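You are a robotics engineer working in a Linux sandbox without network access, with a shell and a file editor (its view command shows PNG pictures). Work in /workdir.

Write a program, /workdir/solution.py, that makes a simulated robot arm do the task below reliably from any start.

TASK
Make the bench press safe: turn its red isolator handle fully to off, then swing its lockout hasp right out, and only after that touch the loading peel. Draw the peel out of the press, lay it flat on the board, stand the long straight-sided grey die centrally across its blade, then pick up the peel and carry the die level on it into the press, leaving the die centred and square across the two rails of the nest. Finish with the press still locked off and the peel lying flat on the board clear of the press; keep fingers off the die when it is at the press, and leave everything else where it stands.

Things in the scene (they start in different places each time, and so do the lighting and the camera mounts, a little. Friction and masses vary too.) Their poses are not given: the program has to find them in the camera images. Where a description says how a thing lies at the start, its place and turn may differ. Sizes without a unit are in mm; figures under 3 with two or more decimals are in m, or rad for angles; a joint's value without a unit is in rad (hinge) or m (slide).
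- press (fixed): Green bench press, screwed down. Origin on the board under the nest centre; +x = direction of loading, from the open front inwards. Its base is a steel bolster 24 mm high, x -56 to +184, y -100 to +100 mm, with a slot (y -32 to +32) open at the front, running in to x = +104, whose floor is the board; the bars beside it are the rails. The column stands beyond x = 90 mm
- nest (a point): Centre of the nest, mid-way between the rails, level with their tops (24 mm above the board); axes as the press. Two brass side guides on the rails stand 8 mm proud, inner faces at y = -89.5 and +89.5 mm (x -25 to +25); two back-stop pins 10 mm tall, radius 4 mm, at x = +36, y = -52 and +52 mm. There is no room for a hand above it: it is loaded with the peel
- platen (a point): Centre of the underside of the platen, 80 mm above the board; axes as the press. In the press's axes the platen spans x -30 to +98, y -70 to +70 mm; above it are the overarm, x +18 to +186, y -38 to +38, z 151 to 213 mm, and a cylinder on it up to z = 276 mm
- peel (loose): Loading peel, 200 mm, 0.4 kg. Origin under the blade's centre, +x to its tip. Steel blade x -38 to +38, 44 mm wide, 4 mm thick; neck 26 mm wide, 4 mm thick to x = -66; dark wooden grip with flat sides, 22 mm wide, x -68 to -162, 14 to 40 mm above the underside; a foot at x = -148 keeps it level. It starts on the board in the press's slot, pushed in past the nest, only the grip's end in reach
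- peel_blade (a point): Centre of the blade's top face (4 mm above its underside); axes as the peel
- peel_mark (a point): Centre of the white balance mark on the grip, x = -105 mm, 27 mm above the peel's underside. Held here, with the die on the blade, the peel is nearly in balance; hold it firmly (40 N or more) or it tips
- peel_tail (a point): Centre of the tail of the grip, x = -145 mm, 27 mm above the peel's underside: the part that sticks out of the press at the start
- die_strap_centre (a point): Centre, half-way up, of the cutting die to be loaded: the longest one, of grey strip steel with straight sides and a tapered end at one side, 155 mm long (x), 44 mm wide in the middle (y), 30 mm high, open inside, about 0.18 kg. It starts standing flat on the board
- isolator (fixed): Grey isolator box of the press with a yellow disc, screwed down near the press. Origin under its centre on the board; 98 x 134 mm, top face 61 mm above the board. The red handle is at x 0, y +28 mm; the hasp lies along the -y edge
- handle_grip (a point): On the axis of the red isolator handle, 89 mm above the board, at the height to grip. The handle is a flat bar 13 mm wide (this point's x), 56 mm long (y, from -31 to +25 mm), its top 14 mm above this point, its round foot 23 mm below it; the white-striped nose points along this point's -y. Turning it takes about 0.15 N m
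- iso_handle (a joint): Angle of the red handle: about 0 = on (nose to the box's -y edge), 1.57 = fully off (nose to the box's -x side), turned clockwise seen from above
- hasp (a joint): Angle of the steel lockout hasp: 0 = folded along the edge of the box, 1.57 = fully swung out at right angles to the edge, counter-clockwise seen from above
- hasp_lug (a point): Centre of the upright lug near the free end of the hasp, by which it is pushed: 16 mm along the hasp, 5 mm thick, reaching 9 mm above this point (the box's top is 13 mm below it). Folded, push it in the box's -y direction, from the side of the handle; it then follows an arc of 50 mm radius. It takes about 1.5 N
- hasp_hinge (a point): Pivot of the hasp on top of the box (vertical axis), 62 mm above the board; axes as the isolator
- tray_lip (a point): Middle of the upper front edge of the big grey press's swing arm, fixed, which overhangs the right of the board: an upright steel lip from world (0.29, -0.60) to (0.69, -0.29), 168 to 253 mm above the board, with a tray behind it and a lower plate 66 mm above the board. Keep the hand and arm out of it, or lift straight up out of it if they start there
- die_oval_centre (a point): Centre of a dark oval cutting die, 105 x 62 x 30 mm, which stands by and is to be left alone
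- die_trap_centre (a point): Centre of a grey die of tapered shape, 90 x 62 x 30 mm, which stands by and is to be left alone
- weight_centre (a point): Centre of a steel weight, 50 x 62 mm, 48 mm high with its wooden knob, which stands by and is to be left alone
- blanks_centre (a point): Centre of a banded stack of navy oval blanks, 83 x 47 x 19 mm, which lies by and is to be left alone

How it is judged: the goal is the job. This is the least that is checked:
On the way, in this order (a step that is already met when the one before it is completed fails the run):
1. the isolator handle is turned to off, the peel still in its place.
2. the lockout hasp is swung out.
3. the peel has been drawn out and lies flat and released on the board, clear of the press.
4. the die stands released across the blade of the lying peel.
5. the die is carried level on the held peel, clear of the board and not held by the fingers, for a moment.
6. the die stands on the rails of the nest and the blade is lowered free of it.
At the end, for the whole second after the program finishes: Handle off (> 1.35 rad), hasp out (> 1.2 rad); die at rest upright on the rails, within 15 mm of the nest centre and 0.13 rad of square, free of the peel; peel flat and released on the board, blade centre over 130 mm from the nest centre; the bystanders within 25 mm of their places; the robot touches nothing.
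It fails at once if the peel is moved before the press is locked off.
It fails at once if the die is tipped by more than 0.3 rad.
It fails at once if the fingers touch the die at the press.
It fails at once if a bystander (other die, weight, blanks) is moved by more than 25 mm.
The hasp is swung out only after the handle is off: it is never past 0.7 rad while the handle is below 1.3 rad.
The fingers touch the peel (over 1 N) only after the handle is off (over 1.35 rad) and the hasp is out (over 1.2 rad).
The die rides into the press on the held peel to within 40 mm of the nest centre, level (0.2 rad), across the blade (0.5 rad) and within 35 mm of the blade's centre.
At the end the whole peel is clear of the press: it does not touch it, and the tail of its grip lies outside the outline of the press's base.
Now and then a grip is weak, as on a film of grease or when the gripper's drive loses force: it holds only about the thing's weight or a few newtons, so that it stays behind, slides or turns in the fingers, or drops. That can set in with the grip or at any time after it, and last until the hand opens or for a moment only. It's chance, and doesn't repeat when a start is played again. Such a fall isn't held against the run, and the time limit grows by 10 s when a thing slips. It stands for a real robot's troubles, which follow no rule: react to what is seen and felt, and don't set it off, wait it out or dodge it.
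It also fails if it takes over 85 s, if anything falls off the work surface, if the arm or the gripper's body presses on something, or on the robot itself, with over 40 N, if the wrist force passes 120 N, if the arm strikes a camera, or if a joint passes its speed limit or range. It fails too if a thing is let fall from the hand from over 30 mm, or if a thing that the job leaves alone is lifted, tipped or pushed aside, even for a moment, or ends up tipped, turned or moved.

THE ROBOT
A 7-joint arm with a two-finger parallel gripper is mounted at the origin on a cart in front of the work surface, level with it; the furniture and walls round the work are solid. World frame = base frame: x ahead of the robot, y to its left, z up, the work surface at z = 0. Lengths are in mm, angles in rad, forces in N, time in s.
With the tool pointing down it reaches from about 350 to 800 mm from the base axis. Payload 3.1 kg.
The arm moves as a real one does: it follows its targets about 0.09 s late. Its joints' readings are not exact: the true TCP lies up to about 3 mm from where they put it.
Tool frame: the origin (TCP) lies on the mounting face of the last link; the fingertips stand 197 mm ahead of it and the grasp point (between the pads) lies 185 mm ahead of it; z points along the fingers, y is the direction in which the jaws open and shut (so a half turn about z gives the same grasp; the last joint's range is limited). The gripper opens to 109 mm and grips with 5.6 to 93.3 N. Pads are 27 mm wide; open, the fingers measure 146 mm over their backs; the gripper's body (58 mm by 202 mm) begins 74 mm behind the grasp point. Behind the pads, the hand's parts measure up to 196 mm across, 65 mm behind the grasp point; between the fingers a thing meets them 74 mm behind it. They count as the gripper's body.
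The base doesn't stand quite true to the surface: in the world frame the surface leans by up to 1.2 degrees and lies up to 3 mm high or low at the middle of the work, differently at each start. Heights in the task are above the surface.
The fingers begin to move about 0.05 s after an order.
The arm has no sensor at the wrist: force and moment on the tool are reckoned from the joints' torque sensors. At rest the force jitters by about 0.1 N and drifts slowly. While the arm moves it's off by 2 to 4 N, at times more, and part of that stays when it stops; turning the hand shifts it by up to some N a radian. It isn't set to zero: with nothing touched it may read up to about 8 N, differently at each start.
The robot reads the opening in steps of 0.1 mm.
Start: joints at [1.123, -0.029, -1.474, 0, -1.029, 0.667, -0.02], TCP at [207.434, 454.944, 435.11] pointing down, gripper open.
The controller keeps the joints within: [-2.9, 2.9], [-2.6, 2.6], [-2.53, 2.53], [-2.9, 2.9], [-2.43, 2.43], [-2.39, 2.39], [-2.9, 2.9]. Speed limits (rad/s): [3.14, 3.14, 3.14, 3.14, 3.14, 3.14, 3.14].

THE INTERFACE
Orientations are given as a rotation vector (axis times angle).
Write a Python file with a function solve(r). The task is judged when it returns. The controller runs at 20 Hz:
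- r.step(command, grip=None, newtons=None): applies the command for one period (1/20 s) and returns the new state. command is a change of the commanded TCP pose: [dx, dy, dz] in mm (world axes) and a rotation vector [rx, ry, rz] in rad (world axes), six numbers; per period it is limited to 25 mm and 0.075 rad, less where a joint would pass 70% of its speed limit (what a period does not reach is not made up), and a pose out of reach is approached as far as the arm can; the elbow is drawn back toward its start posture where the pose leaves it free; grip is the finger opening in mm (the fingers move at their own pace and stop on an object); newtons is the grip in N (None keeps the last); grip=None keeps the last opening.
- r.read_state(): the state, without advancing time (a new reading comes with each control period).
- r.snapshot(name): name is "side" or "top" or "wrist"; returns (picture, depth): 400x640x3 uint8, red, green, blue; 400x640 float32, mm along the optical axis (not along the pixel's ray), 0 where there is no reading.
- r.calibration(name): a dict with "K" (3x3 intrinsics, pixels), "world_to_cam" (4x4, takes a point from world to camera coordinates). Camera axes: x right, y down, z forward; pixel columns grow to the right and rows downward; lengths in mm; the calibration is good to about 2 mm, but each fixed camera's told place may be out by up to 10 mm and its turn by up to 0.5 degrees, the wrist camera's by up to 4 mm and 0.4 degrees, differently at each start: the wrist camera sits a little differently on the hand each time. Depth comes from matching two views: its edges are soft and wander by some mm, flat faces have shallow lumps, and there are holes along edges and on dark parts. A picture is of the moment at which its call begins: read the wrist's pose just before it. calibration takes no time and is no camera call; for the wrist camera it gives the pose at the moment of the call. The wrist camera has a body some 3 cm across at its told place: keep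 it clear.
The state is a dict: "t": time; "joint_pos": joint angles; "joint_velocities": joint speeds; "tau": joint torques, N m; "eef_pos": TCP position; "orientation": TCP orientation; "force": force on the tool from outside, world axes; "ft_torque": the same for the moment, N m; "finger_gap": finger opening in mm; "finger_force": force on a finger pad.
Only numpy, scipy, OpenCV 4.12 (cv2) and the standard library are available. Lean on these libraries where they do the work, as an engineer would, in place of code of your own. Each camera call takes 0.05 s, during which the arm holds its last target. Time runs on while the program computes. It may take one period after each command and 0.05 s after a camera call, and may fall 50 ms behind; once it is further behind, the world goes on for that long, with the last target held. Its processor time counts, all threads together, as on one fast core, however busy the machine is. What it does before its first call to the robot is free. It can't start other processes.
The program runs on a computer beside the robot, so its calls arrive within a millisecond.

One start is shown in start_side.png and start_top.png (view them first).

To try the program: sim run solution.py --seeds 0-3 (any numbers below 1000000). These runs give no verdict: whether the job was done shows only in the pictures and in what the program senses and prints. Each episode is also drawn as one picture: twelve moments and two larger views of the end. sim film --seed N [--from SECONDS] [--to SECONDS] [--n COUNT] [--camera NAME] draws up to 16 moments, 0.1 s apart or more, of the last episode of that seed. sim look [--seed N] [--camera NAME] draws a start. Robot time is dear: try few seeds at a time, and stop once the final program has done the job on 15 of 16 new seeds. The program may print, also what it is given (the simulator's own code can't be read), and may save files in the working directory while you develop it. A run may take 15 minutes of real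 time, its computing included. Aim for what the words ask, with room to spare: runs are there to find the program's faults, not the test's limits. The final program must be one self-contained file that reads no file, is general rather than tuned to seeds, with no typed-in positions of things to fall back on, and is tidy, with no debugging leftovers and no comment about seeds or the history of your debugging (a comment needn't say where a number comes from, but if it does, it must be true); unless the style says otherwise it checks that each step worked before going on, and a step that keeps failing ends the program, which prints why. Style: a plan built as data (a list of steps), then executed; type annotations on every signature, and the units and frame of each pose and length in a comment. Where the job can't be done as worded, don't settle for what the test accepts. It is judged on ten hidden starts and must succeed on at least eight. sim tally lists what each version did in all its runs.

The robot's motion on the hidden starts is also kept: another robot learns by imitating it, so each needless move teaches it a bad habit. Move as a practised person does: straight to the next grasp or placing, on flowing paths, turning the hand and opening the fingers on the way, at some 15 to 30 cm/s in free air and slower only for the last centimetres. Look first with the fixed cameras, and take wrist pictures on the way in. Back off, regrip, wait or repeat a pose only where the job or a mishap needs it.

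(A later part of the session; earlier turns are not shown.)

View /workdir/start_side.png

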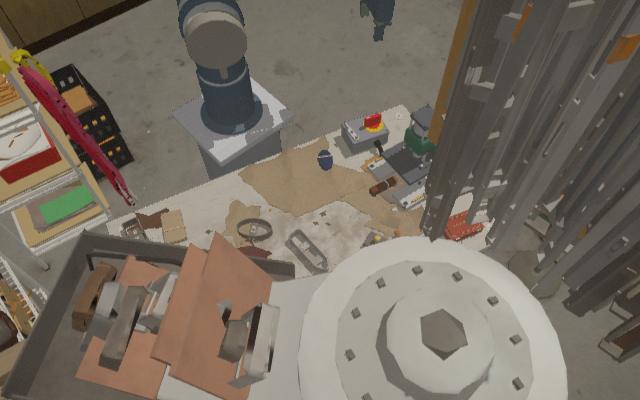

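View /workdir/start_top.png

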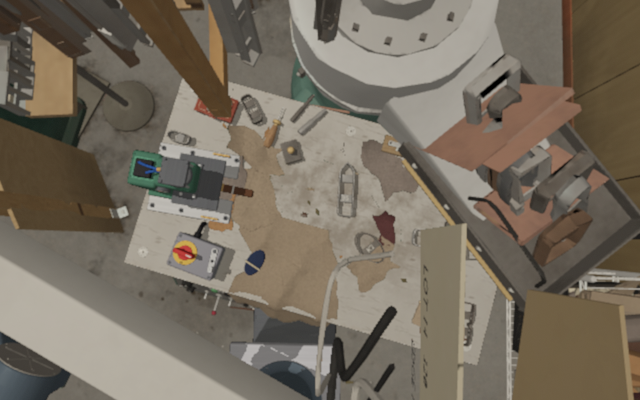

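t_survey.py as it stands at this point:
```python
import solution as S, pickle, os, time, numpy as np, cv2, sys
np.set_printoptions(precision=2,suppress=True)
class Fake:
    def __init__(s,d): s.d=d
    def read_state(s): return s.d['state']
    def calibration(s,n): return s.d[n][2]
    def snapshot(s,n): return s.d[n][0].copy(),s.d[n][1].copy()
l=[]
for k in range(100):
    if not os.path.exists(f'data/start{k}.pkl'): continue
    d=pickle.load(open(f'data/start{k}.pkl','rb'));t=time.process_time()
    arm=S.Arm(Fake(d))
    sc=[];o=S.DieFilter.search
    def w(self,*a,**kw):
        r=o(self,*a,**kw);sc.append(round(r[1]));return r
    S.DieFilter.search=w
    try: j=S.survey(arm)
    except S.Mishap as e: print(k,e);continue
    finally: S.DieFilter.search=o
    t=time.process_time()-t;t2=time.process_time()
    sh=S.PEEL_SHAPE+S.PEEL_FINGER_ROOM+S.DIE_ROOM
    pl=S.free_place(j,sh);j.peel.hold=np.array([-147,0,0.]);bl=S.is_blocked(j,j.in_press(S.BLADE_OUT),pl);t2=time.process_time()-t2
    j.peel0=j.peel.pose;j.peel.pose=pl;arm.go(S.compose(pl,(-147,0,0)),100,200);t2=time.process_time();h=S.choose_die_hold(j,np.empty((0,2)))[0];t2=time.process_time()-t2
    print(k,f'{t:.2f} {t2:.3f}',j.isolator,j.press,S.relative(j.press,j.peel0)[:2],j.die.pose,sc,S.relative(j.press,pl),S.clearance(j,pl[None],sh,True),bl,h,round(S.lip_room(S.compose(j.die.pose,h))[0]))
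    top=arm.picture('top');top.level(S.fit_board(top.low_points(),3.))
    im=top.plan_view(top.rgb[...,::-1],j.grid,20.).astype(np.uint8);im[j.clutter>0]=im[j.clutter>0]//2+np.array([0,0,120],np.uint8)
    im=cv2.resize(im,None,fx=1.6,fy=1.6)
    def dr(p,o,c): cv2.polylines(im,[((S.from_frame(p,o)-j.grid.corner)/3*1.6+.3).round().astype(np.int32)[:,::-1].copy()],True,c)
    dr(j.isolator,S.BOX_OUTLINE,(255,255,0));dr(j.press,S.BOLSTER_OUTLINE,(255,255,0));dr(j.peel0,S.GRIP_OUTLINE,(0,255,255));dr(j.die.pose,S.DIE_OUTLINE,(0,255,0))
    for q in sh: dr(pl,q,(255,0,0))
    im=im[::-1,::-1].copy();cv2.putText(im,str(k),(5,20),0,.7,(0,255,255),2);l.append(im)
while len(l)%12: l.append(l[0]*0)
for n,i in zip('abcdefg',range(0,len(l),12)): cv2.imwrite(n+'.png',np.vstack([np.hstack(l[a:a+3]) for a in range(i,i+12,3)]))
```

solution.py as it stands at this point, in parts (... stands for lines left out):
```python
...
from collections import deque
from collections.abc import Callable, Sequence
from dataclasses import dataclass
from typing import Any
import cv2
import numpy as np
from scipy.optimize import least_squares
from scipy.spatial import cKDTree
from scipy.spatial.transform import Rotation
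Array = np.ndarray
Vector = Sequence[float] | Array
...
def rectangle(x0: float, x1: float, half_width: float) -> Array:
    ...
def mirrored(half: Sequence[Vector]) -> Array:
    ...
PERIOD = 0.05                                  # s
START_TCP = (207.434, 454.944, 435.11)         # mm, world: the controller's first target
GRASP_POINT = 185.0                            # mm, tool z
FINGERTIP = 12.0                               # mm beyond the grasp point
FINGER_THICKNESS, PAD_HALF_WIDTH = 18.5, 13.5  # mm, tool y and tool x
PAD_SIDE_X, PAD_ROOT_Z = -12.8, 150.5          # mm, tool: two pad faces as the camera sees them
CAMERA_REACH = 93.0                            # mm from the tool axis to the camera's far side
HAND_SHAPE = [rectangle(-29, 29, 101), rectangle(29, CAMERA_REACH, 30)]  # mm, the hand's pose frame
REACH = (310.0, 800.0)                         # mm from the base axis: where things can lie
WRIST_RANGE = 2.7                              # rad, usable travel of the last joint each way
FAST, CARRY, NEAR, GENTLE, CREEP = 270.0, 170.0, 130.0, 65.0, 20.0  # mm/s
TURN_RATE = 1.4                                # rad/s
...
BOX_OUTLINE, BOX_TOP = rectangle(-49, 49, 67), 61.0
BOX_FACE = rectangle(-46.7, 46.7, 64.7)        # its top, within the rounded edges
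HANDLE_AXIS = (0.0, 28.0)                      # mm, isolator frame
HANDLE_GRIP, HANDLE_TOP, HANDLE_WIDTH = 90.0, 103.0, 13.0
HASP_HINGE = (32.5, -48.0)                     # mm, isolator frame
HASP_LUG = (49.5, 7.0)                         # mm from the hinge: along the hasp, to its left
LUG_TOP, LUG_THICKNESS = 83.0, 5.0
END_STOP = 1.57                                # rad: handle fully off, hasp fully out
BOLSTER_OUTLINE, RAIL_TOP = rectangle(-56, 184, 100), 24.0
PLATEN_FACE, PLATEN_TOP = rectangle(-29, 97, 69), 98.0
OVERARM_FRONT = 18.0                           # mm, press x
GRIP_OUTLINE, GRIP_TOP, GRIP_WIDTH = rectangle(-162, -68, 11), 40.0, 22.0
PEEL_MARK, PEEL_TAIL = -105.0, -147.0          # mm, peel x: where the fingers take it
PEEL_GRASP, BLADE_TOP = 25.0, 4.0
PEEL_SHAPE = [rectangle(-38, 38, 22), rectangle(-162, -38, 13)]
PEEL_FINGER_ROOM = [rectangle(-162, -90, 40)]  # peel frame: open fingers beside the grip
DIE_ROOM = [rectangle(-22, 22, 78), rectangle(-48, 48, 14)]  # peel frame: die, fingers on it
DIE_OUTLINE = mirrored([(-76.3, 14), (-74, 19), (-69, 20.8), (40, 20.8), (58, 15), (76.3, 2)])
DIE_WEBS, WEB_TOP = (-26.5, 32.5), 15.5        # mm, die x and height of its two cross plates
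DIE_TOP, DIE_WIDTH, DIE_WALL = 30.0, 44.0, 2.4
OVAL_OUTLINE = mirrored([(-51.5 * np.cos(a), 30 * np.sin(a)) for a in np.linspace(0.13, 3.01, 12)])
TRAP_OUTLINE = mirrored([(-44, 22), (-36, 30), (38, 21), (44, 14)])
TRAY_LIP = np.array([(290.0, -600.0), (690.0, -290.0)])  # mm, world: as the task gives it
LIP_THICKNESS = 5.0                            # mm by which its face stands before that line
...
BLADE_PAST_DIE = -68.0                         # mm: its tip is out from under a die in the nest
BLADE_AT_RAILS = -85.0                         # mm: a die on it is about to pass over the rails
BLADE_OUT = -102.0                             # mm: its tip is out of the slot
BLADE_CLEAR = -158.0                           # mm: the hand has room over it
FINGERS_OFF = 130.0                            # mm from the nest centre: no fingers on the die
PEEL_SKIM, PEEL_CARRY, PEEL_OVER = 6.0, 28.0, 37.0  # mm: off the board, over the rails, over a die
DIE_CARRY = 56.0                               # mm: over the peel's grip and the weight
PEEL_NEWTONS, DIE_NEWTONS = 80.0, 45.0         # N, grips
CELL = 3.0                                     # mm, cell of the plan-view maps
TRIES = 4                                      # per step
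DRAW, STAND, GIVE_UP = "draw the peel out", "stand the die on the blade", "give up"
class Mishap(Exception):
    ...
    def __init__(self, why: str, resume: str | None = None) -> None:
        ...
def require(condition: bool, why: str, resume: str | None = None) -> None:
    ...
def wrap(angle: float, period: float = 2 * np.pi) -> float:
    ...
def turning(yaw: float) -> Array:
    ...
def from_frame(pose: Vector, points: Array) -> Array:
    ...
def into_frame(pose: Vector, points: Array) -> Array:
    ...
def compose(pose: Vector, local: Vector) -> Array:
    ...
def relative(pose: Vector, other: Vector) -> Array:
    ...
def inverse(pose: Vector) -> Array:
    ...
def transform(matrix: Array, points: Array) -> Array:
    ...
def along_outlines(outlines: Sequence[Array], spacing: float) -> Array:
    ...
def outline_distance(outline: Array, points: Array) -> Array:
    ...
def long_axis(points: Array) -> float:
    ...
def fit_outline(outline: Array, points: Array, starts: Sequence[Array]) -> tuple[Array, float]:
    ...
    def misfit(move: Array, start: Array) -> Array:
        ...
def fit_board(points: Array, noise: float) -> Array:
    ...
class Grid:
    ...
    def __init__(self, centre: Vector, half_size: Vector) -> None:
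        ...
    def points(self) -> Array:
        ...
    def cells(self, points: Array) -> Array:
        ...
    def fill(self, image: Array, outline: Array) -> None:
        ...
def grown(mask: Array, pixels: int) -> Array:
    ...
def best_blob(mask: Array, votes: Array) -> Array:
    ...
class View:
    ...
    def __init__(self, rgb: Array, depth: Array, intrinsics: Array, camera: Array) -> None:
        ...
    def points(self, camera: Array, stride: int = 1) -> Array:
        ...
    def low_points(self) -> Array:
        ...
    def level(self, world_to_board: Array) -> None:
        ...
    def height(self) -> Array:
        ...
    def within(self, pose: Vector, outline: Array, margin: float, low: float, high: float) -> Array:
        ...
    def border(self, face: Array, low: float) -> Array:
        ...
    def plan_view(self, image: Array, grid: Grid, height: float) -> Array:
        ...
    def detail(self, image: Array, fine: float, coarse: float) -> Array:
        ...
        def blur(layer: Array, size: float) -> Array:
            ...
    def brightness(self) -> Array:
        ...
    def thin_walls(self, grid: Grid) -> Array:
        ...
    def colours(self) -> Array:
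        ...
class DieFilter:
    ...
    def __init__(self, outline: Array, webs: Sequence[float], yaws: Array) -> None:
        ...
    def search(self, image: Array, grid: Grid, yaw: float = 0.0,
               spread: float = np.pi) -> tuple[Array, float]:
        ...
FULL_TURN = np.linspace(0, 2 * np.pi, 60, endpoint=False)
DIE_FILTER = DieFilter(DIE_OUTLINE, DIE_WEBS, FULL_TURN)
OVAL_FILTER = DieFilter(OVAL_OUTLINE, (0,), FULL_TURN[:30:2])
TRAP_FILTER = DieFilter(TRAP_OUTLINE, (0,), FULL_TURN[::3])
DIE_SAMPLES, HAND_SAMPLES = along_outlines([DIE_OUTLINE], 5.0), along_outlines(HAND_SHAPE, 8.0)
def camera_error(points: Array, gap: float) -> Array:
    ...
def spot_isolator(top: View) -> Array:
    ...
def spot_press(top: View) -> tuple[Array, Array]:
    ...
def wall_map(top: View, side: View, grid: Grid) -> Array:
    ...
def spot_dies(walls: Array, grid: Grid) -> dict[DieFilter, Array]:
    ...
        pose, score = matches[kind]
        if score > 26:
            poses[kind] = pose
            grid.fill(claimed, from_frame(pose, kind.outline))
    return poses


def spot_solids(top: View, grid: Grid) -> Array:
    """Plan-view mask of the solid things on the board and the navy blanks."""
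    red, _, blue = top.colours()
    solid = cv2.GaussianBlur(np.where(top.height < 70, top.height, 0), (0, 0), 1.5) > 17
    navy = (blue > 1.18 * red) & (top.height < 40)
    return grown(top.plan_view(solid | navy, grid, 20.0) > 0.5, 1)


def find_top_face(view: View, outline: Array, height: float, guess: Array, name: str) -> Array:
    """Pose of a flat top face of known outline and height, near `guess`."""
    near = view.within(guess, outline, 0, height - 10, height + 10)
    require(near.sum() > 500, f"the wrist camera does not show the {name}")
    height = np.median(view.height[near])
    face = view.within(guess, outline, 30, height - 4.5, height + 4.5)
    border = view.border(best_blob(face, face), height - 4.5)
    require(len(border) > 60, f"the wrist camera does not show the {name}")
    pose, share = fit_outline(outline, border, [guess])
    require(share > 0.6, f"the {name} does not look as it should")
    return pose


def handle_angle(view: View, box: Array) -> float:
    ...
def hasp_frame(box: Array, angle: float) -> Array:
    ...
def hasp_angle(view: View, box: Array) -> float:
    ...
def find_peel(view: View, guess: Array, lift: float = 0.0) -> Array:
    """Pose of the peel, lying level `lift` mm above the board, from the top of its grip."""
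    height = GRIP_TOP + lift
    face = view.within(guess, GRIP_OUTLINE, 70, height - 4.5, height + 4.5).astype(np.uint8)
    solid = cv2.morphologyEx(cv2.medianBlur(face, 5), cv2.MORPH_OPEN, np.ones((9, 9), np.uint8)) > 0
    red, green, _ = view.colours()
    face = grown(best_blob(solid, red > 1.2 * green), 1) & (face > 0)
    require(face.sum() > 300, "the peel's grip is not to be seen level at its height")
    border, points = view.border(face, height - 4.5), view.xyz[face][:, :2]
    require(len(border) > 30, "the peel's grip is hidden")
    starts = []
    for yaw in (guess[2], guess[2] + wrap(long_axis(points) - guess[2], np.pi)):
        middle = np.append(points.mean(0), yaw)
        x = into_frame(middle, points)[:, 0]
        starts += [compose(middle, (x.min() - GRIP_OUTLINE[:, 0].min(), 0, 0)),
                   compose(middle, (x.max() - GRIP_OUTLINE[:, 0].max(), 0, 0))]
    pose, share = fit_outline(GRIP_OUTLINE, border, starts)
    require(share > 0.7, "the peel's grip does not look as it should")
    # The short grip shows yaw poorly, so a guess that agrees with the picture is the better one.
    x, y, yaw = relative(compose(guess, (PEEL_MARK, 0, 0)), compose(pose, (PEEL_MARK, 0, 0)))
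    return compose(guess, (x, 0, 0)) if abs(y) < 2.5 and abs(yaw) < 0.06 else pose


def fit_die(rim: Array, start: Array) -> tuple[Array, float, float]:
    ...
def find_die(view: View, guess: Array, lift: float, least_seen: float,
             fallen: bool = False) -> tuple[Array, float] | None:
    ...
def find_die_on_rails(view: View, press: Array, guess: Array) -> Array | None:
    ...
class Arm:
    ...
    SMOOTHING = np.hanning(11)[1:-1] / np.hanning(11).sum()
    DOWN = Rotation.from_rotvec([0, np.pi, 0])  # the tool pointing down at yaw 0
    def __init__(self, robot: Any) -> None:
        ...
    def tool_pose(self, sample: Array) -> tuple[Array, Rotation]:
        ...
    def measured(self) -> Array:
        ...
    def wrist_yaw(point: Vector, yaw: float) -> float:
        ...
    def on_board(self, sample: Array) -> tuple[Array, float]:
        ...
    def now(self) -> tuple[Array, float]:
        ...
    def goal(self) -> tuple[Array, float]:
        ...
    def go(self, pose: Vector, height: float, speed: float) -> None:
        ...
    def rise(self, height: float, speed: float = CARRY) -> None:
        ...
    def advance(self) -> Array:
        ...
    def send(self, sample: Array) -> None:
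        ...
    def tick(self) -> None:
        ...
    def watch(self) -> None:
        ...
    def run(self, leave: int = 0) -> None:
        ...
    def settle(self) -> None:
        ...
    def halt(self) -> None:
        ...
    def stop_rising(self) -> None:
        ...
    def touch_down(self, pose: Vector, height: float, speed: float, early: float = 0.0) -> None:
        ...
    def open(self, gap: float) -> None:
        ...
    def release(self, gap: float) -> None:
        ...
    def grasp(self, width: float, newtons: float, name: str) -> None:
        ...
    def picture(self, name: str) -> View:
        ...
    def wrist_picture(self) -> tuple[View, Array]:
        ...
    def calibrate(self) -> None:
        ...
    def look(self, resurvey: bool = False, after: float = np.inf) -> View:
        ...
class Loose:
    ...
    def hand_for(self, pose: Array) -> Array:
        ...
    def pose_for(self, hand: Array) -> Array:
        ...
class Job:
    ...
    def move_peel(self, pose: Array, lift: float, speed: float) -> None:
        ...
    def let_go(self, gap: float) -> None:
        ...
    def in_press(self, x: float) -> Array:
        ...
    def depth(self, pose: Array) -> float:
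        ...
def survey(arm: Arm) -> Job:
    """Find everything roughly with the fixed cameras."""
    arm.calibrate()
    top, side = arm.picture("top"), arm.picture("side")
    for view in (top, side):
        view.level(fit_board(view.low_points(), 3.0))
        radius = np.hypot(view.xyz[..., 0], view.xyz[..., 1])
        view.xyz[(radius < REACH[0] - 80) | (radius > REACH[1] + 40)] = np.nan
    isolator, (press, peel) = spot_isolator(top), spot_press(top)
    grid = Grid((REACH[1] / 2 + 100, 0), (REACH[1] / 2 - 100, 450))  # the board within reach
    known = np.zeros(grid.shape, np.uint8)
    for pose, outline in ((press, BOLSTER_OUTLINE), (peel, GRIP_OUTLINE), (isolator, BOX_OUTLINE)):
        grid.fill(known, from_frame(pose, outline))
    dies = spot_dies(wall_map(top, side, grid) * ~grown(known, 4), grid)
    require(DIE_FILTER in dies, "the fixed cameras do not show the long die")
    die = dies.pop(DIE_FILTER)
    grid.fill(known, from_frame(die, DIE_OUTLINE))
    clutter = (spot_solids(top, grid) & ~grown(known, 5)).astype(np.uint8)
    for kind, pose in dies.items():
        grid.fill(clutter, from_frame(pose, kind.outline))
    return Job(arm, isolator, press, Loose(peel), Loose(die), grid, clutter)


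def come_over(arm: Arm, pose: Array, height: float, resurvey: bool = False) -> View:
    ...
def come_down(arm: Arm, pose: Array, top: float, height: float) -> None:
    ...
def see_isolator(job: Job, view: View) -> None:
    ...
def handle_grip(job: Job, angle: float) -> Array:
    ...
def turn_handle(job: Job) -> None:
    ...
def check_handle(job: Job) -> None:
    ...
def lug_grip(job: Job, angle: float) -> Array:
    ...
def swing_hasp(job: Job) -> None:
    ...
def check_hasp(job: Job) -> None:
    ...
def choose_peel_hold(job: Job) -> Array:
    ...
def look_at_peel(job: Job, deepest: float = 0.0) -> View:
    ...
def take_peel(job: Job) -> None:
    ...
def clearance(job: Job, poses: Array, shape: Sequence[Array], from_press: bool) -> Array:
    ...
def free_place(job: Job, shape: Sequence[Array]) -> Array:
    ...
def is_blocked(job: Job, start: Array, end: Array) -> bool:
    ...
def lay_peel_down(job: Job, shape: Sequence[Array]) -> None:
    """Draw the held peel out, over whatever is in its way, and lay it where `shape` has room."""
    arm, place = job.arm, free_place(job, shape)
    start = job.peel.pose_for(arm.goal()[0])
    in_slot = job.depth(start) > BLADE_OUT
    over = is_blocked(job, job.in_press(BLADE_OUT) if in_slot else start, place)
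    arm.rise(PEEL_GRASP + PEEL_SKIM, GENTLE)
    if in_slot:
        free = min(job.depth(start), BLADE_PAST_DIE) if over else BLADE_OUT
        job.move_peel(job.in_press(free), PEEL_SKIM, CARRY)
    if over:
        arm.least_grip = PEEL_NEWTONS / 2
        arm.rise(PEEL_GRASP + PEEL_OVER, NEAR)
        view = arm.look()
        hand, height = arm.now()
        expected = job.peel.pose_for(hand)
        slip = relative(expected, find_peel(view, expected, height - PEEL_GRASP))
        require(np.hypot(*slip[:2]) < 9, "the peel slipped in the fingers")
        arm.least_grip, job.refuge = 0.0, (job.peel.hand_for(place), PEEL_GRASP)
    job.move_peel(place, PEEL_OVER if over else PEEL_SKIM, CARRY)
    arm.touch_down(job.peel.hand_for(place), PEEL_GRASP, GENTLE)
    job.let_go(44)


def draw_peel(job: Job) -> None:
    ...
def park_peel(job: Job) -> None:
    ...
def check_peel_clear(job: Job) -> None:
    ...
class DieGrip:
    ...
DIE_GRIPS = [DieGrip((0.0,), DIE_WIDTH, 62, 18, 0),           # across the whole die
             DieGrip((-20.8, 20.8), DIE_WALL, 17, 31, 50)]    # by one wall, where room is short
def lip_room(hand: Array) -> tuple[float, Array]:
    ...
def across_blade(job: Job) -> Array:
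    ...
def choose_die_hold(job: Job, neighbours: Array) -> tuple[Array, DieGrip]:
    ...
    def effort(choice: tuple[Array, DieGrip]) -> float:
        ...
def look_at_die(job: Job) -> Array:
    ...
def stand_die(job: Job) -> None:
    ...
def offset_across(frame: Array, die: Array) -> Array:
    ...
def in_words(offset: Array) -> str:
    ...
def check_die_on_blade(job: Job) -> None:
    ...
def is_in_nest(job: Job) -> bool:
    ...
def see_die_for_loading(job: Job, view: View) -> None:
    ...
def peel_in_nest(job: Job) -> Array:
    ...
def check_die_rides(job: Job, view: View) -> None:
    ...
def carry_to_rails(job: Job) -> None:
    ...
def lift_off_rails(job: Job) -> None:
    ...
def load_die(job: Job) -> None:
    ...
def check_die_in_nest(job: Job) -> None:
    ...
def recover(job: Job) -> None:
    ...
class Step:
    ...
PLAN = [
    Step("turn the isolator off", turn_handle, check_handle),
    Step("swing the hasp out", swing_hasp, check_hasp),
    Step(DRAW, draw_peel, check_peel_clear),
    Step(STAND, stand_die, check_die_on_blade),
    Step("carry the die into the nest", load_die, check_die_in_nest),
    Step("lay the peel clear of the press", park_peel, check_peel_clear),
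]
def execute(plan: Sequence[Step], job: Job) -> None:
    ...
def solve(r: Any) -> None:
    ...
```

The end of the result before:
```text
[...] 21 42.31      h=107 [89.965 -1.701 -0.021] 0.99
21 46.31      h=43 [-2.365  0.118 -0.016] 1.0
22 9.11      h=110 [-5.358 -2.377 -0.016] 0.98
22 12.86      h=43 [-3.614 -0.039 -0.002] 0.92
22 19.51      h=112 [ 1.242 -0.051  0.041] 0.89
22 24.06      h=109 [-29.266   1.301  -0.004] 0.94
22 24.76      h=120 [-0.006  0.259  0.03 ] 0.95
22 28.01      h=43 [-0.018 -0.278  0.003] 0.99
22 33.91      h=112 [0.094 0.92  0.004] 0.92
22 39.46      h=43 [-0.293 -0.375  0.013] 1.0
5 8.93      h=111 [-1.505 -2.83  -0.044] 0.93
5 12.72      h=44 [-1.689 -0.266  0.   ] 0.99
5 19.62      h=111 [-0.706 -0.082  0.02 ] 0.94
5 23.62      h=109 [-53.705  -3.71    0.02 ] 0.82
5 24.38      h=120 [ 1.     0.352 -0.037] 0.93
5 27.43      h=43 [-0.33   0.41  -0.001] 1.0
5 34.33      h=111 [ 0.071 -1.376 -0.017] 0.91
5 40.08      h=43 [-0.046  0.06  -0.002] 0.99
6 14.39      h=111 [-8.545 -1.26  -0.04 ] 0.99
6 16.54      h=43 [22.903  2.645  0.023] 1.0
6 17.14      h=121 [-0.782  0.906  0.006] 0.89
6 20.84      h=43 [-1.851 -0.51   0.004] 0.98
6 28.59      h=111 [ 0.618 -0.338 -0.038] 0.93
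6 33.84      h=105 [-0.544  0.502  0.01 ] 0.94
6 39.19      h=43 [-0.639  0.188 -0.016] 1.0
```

```bash
cd /workdir && cat > t_route.py <<'E'
import solution as S, pickle, os, numpy as np
np.set_printoptions(precision=2,suppress=True)
exec(open('t_survey.py').read().split('l=[]')[0].split('\n',2)[2])
for k in range(100):
    if not os.path.exists(f'data/start{k}.pkl'): continue
    d=pickle.load(open(f'data/start{k}.pkl','rb'));arm=S.Arm(Fake(d));j=S.survey(arm)
    sh=S.PEEL_SHAPE+S.PEEL_FINGER_ROOM+S.DIE_ROOM
    pl=S.free_place(j,sh)
    def c(a,b,shape):
        poses=np.linspace(a,np.append(b[:2],a[2]+S.wrap(b[2]-a[2])),10);return round(float(S.clearance(j,poses,shape,False).min()))
    R=S.rectangle
    draw=c(j.in_press(S.BLADE_OUT),pl,S.PEEL_SHAPE+[R(-160.5,-133.5,30)])
    j.die.lift=4;m=j.in_press(-108)
    pk=S.free_place(j,S.PEEL_SHAPE+S.PEEL_FINGER_ROOM)
    print(k,S.relative(j.press,pl),'draw',draw,'load',c(pl,m,S.PEEL_SHAPE+[R(-118.5,-91.5,30)]),'low parts',c(pl,m,[R(-66,38,22),R(-156,-140,11)]),'die',c(pl,m,[R(-22,22,78)]),'park',S.relative(j.press,pk),c(j.in_press(S.BLADE_OUT),pk,S.PEEL_SHAPE+[R(-118.5,-91.5,30)]))
E
python3 t_route.py
```

```text
0 [-158.    -0.    -0.4] draw 22 load 32 low parts 37 die 33 park [-158.    -0.    -0.4] 35
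1 [-158.    15.    -0.6] draw 0 load 19 low parts 19 die 9 park [-158.   -0.    0.] 20
2 [-158.    15.    -0.2] draw 4 load 71 low parts 85 die 39 park [-158.    0.    0.] 90
3 [-158.     0.    -0.4] draw 32 load 40 low parts 40 die 4 park [-158.     0.    -0.4] 39
4 [-158.   -0.    0.] draw 22 load 22 low parts 22 die 11 park [-158.   -0.    0.] 22
5 [-173.     0.     0.3] draw 22 load 24 low parts 24 die 0 park [-158.    0.    0.] 22
6 [-158.   -0.    0.] draw 45 load 45 low parts 52 die 30 park [-158.   -0.    0.] 45
7 [-158.    -0.    -0.2] draw 40 load 55 low parts 59 die 24 park [-158.    -0.    -0.2] 56
8 [-158.   -0.    0.] draw 36 load 36 low parts 36 die 0 park [-158.   -0.    0.] 36
9 [-158.   15.    0.] draw 31 load 31 low parts 31 die 9 park [-158.    0.    0.] 31
10 [-158.    45.    -0.3] draw 0 load 0 low parts 0 die 0 park [-158.    45.    -0.3] 0
11 [-158.    -0.    -0.3] draw 28 load 38 low parts 43 die 48 park [-158.    -0.    -0.3] 40
12 [-158.    0.    0.] draw 36 load 74 low parts 78 die 28 park [-158.    0.    0.] 74
13 [-158.     0.    -0.4] draw 29 load 35 low parts 35 die 0 park [-158.     0.    -0.4] 35
14 [-158.    0.    0.] draw 24 load 24 low parts 24 die 9 park [-158.    0.    0.] 24
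15 [-158.    0.    0.] draw 38 load 46 low parts 50 die 8 park [-158.    0.    0.] 46
16 [-158.   -0.    0.] draw 34 load 49 low parts 49 die 12 park [-158.   -0.    0.] 49
17 [-158.    -0.    -0.6] draw 13 load 20 low parts 26 die 9 park [-158.    -0.    -0.6] 23
18 [-158.    -0.    -0.9] draw 9 load 12 low parts 18 die 39 park [-158.    -0.    -0.9] 15
20 [-158.     0.     0.1] draw 19 load 20 low parts 20 die 0 park [-158.    0.    0.] 19
21 [-158.    -0.    -0.6] draw 17 load 69 low parts 82 die 29 park [-158.   -0.    0.] 71
22 [-158.    -0.     0.1] draw 37 load 52 low parts 60 die 18 park [-158.   -0.    0.] 57
23 [-158.     0.    -0.3] draw 40 load 53 low parts 58 die 13 park [-158.     0.    -0.3] 54
```

```bash
cd /workdir && cat > t_route2.py <<'E'
import solution as S, pickle, os, numpy as np,cv2
exec(open('t_survey.py').read().split('l=[]')[0].split('\n',2)[2])
l=[]
for k in (5,8,13,20,10,3):
    d=pickle.load(open(f'data/start{k}.pkl','rb'));arm=S.Arm(Fake(d));j=S.survey(arm)
    sh=S.PEEL_SHAPE+S.PEEL_FINGER_ROOM+S.DIE_ROOM
    pl=S.free_place(j,sh);m=j.in_press(-108)
    top=arm.picture('top');top.level(S.fit_board(top.low_points(),3.))
    im=top.plan_view(top.rgb[...,::-1],j.grid,20.).astype(np.uint8);Z=4
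    im=cv2.resize(im,None,fx=Z,fy=Z,interpolation=cv2.INTER_CUBIC)
    cs=cv2.findContours(cv2.resize(j.clutter,None,fx=Z,fy=Z,interpolation=0),cv2.RETR_LIST,1)[0];cv2.drawContours(im,cs,-1,(0,0,255))
    def dr(p,o,c): cv2.polylines(im,[((S.from_frame(p,o)-j.grid.corner)/3*Z+1.5).round().astype(np.int32)[:,::-1].copy()],True,c)
    dr(j.isolator,S.rectangle(-49,49,110),(255,255,0));dr(j.press,S.BOLSTER_OUTLINE,(255,255,0))
    for q in sh[:2]+sh[3:4]: dr(pl,q,(255,0,0));dr(m,q,(0,255,0))
    c=(j.grid.cells(pl[:2])*Z)
    im=np.pad(im,((300,300),(300,300),(0,0)))[c[0]:c[0]+600,c[1]:c[1]+600][::-1,::-1].copy();cv2.putText(im,str(k),(5,20),0,.7,(0,255,255),2);l.append(im)
cv2.imwrite('a.png',np.vstack([np.hstack(l[:3]),np.hstack(l[3:])]))
E
python3 t_route2.py
```

View /workdir/a.png

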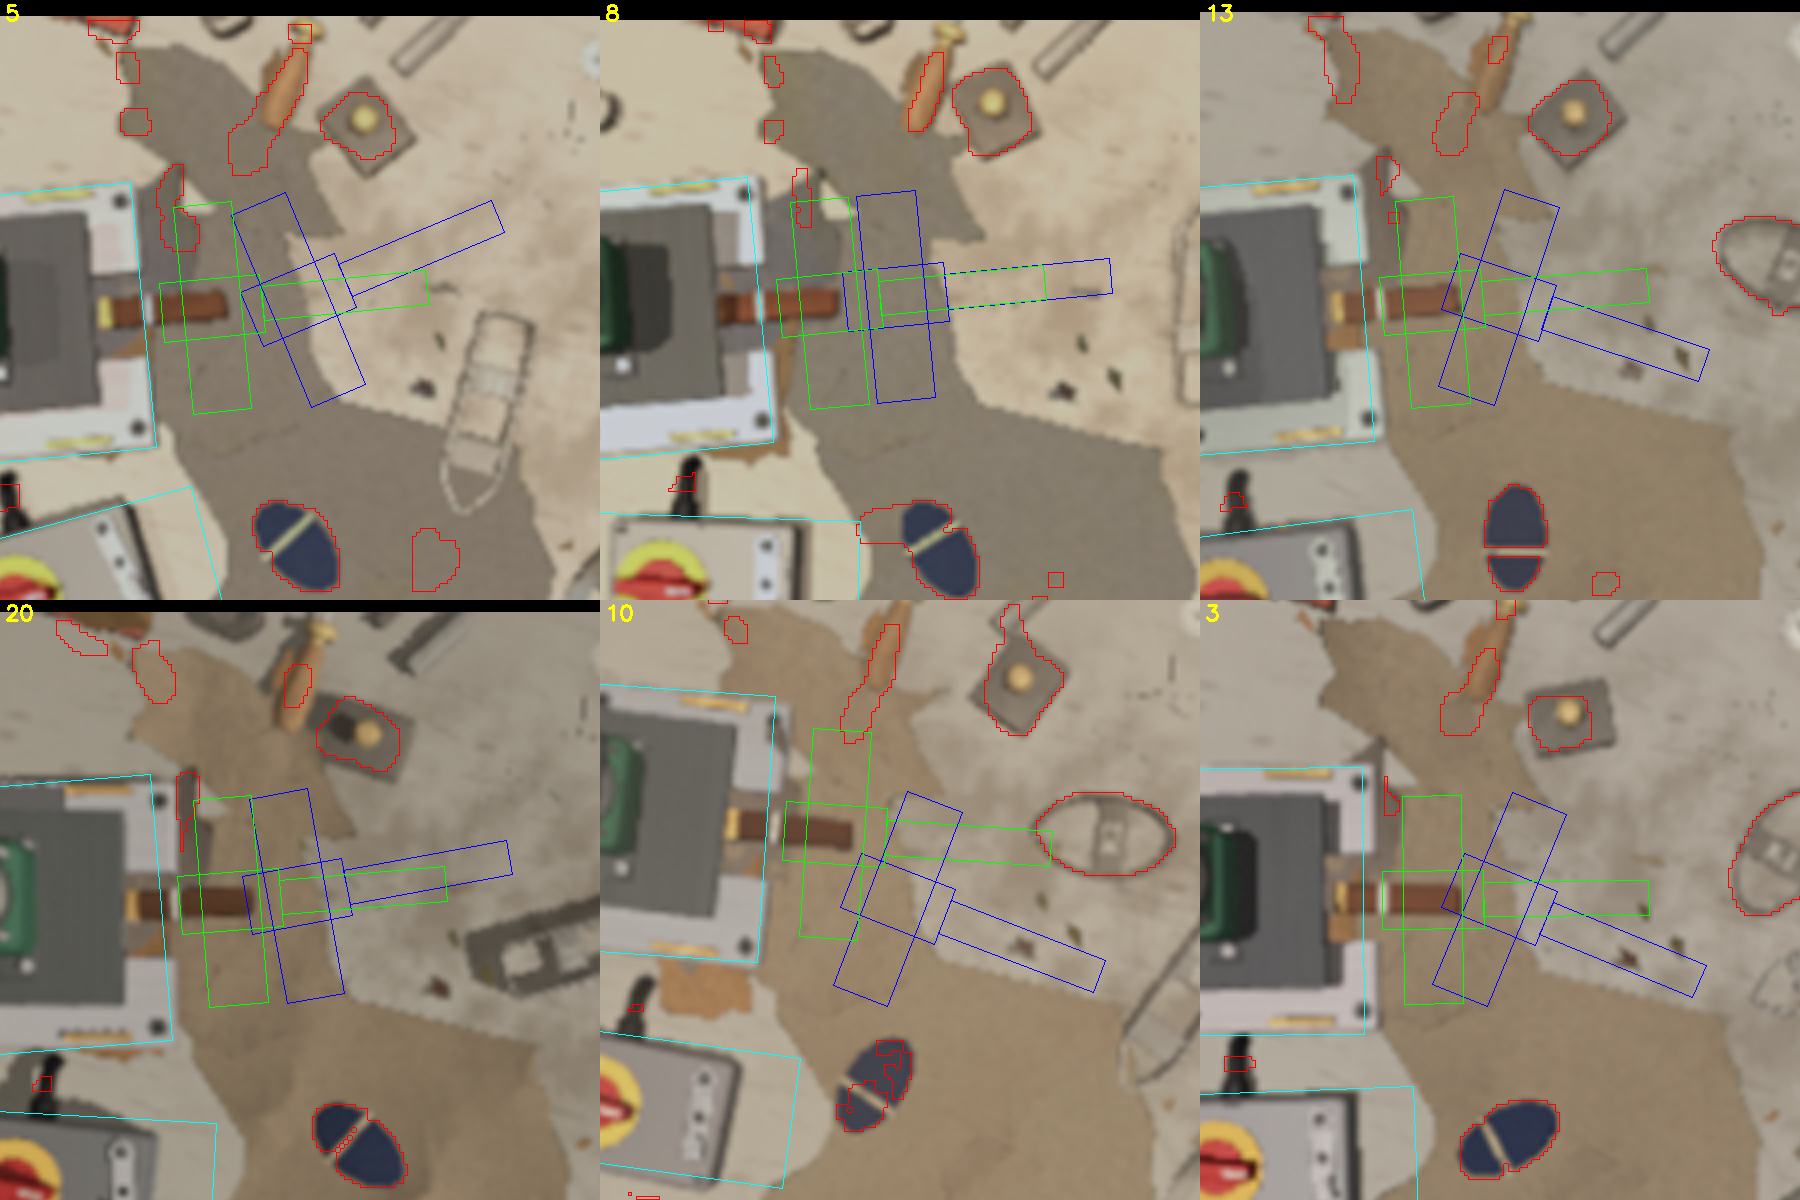

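```bash
cd /workdir && cp solution.py v11.py && cat > e20.py <<'E'
from ed import *
between('def spot_solids(','def find_top_face(','''def spot_solids(top: View, grid: Grid, unknown: Array) -> Array:
    """Plan-view mask of the navy blanks and the solid things on the `unknown` part of the board."""
    red, _, blue = top.colours()
    heights = cv2.GaussianBlur(np.where(top.height < 70, top.height, 0), (0, 0), 1.5)
    navy = (blue > 1.18 * red) & (top.height < 40)
    solid = top.plan_view((heights > 17) | navy, grid, 20.0) > 0.5
    knob = top.plan_view(heights > 33, grid, 44.0) > 0.5  # the weight's low body shows too small
    disc = cv2.getStructuringElement(cv2.MORPH_ELLIPSE, (19, 19))
    return (grown(solid, 1) & unknown) | cv2.dilate((knob & unknown).astype(np.uint8), disc)


''')
rep("clutter = (spot_solids(top, grid) & ~grown(known, 5)).astype(np.uint8)","clutter = spot_solids(top, grid, ~grown(known, 5))")
rep("abs(y) < 2.5 and abs(yaw) < 0.06 else pose","abs(y) < 2.5 and abs(yaw) < 0.1 else pose")
rep('require(np.hypot(*slip[:2]) < 9, "the peel slipped in the fingers")','require(abs(slip[0]) < 10, "the peel slipped in the fingers")')
save()
E
cat ed.py; python3 e20.py && python3 t_route2.py && python3 t_route.py
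```

View /workdir/a.png

```text
s=open('solution.py').read()
def rep(a,b):
    global s
    assert s.count(a)==1,(a,s.count(a));s=s.replace(a,b)
def between(a,b,new):
    global s
    assert s.count(a)==1,(a,s.count(a));i=s.index(a);j=s.index(b,i+1);s=s[:i]+new+s[j:]
def save(): open('solution.py','w').write(s)
0 [-158.    -0.    -0.4] draw 22 load 32 low parts 37 die 26 park [-158.    -0.    -0.4] 35
1 [-158.    15.    -0.6] draw 0 load 19 low parts 19 die 9 park [-158.   -0.    0.] 20
2 [-158.    15.    -0.2] draw 4 load 71 low parts 85 die 39 park [-158.    0.    0.] 90
3 [-158.     0.    -0.4] draw 32 load 40 low parts 40 die 4 park [-158.     0.    -0.4] 39
4 [-158.   -0.    0.] draw 22 load 22 low parts 22 die 11 park [-158.   -0.    0.] 22
5 [-173.     0.     0.3] draw 22 load 24 low parts 24 die 0 park [-158.    0.    0.] 22
6 [-158.   -0.    0.] draw 45 load 45 low parts 52 die 30 park [-158.   -0.    0.] 45
7 [-158.    -0.    -0.2] draw 40 load 55 low parts 59 die 24 park [-158.    -0.    -0.2] 56
8 [-158.   -0.    0.] draw 36 load 36 low parts 36 die 0 park [-158.   -0.    0.] 36
9 [-158.   15.    0.] draw 31 load 31 low parts 31 die 9 park [-158.    0.    0.] 31
10 [-158.    45.    -0.3] draw 0 load 0 low parts 0 die 0 park [-158.    45.    -0.3] 0
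11 [-158.    -0.    -0.3] draw 28 load 38 low parts 43 die 40 park [-158.    -0.    -0.3] 40
12 [-158.   15.    0.] draw 41 load 68 low parts 75 die 30 park [-158.    0.    0.] 67
13 [-158.     0.    -0.4] draw 29 load 35 low parts 35 die 0 park [-158.     0.    -0.4] 35
14 [-158.    0.    0.] draw 24 load 24 low parts 24 die 9 park [-158.    0.    0.] 24
15 [-158.    0.    0.] draw 38 load 46 low parts 50 die 8 park [-158.    0.    0.] 46
16 [-158.   -0.    0.] draw 34 load 48 low parts 49 die 12 park [-158.   -0.    0.] 48
17 [-158.    -0.    -0.6] draw 13 load 20 low parts 26 die 9 park [-158.    -0.    -0.6] 23
18 [-158.    -0.    -0.9] draw 9 load 12 low parts 18 die 39 park [-158.    -0.    -0.9] 15
20 [-158.     0.     0.1] draw 19 load 20 low parts 20 die 0 park [-158.    0.    0.] 19
21 [-158.    -0.    -0.6] draw 17 load 69 low parts 79 die 26 park [-158.   -0.    0.] 69
22 [-158.    -0.     0.2] draw 49 load 37 low parts 46 die 18 park [-158.   -0.    0.] 50
23 [-158.     0.    -0.3] draw 40 load 53 low parts 58 die 13 park [-158.     0.    -0.3] 54
```

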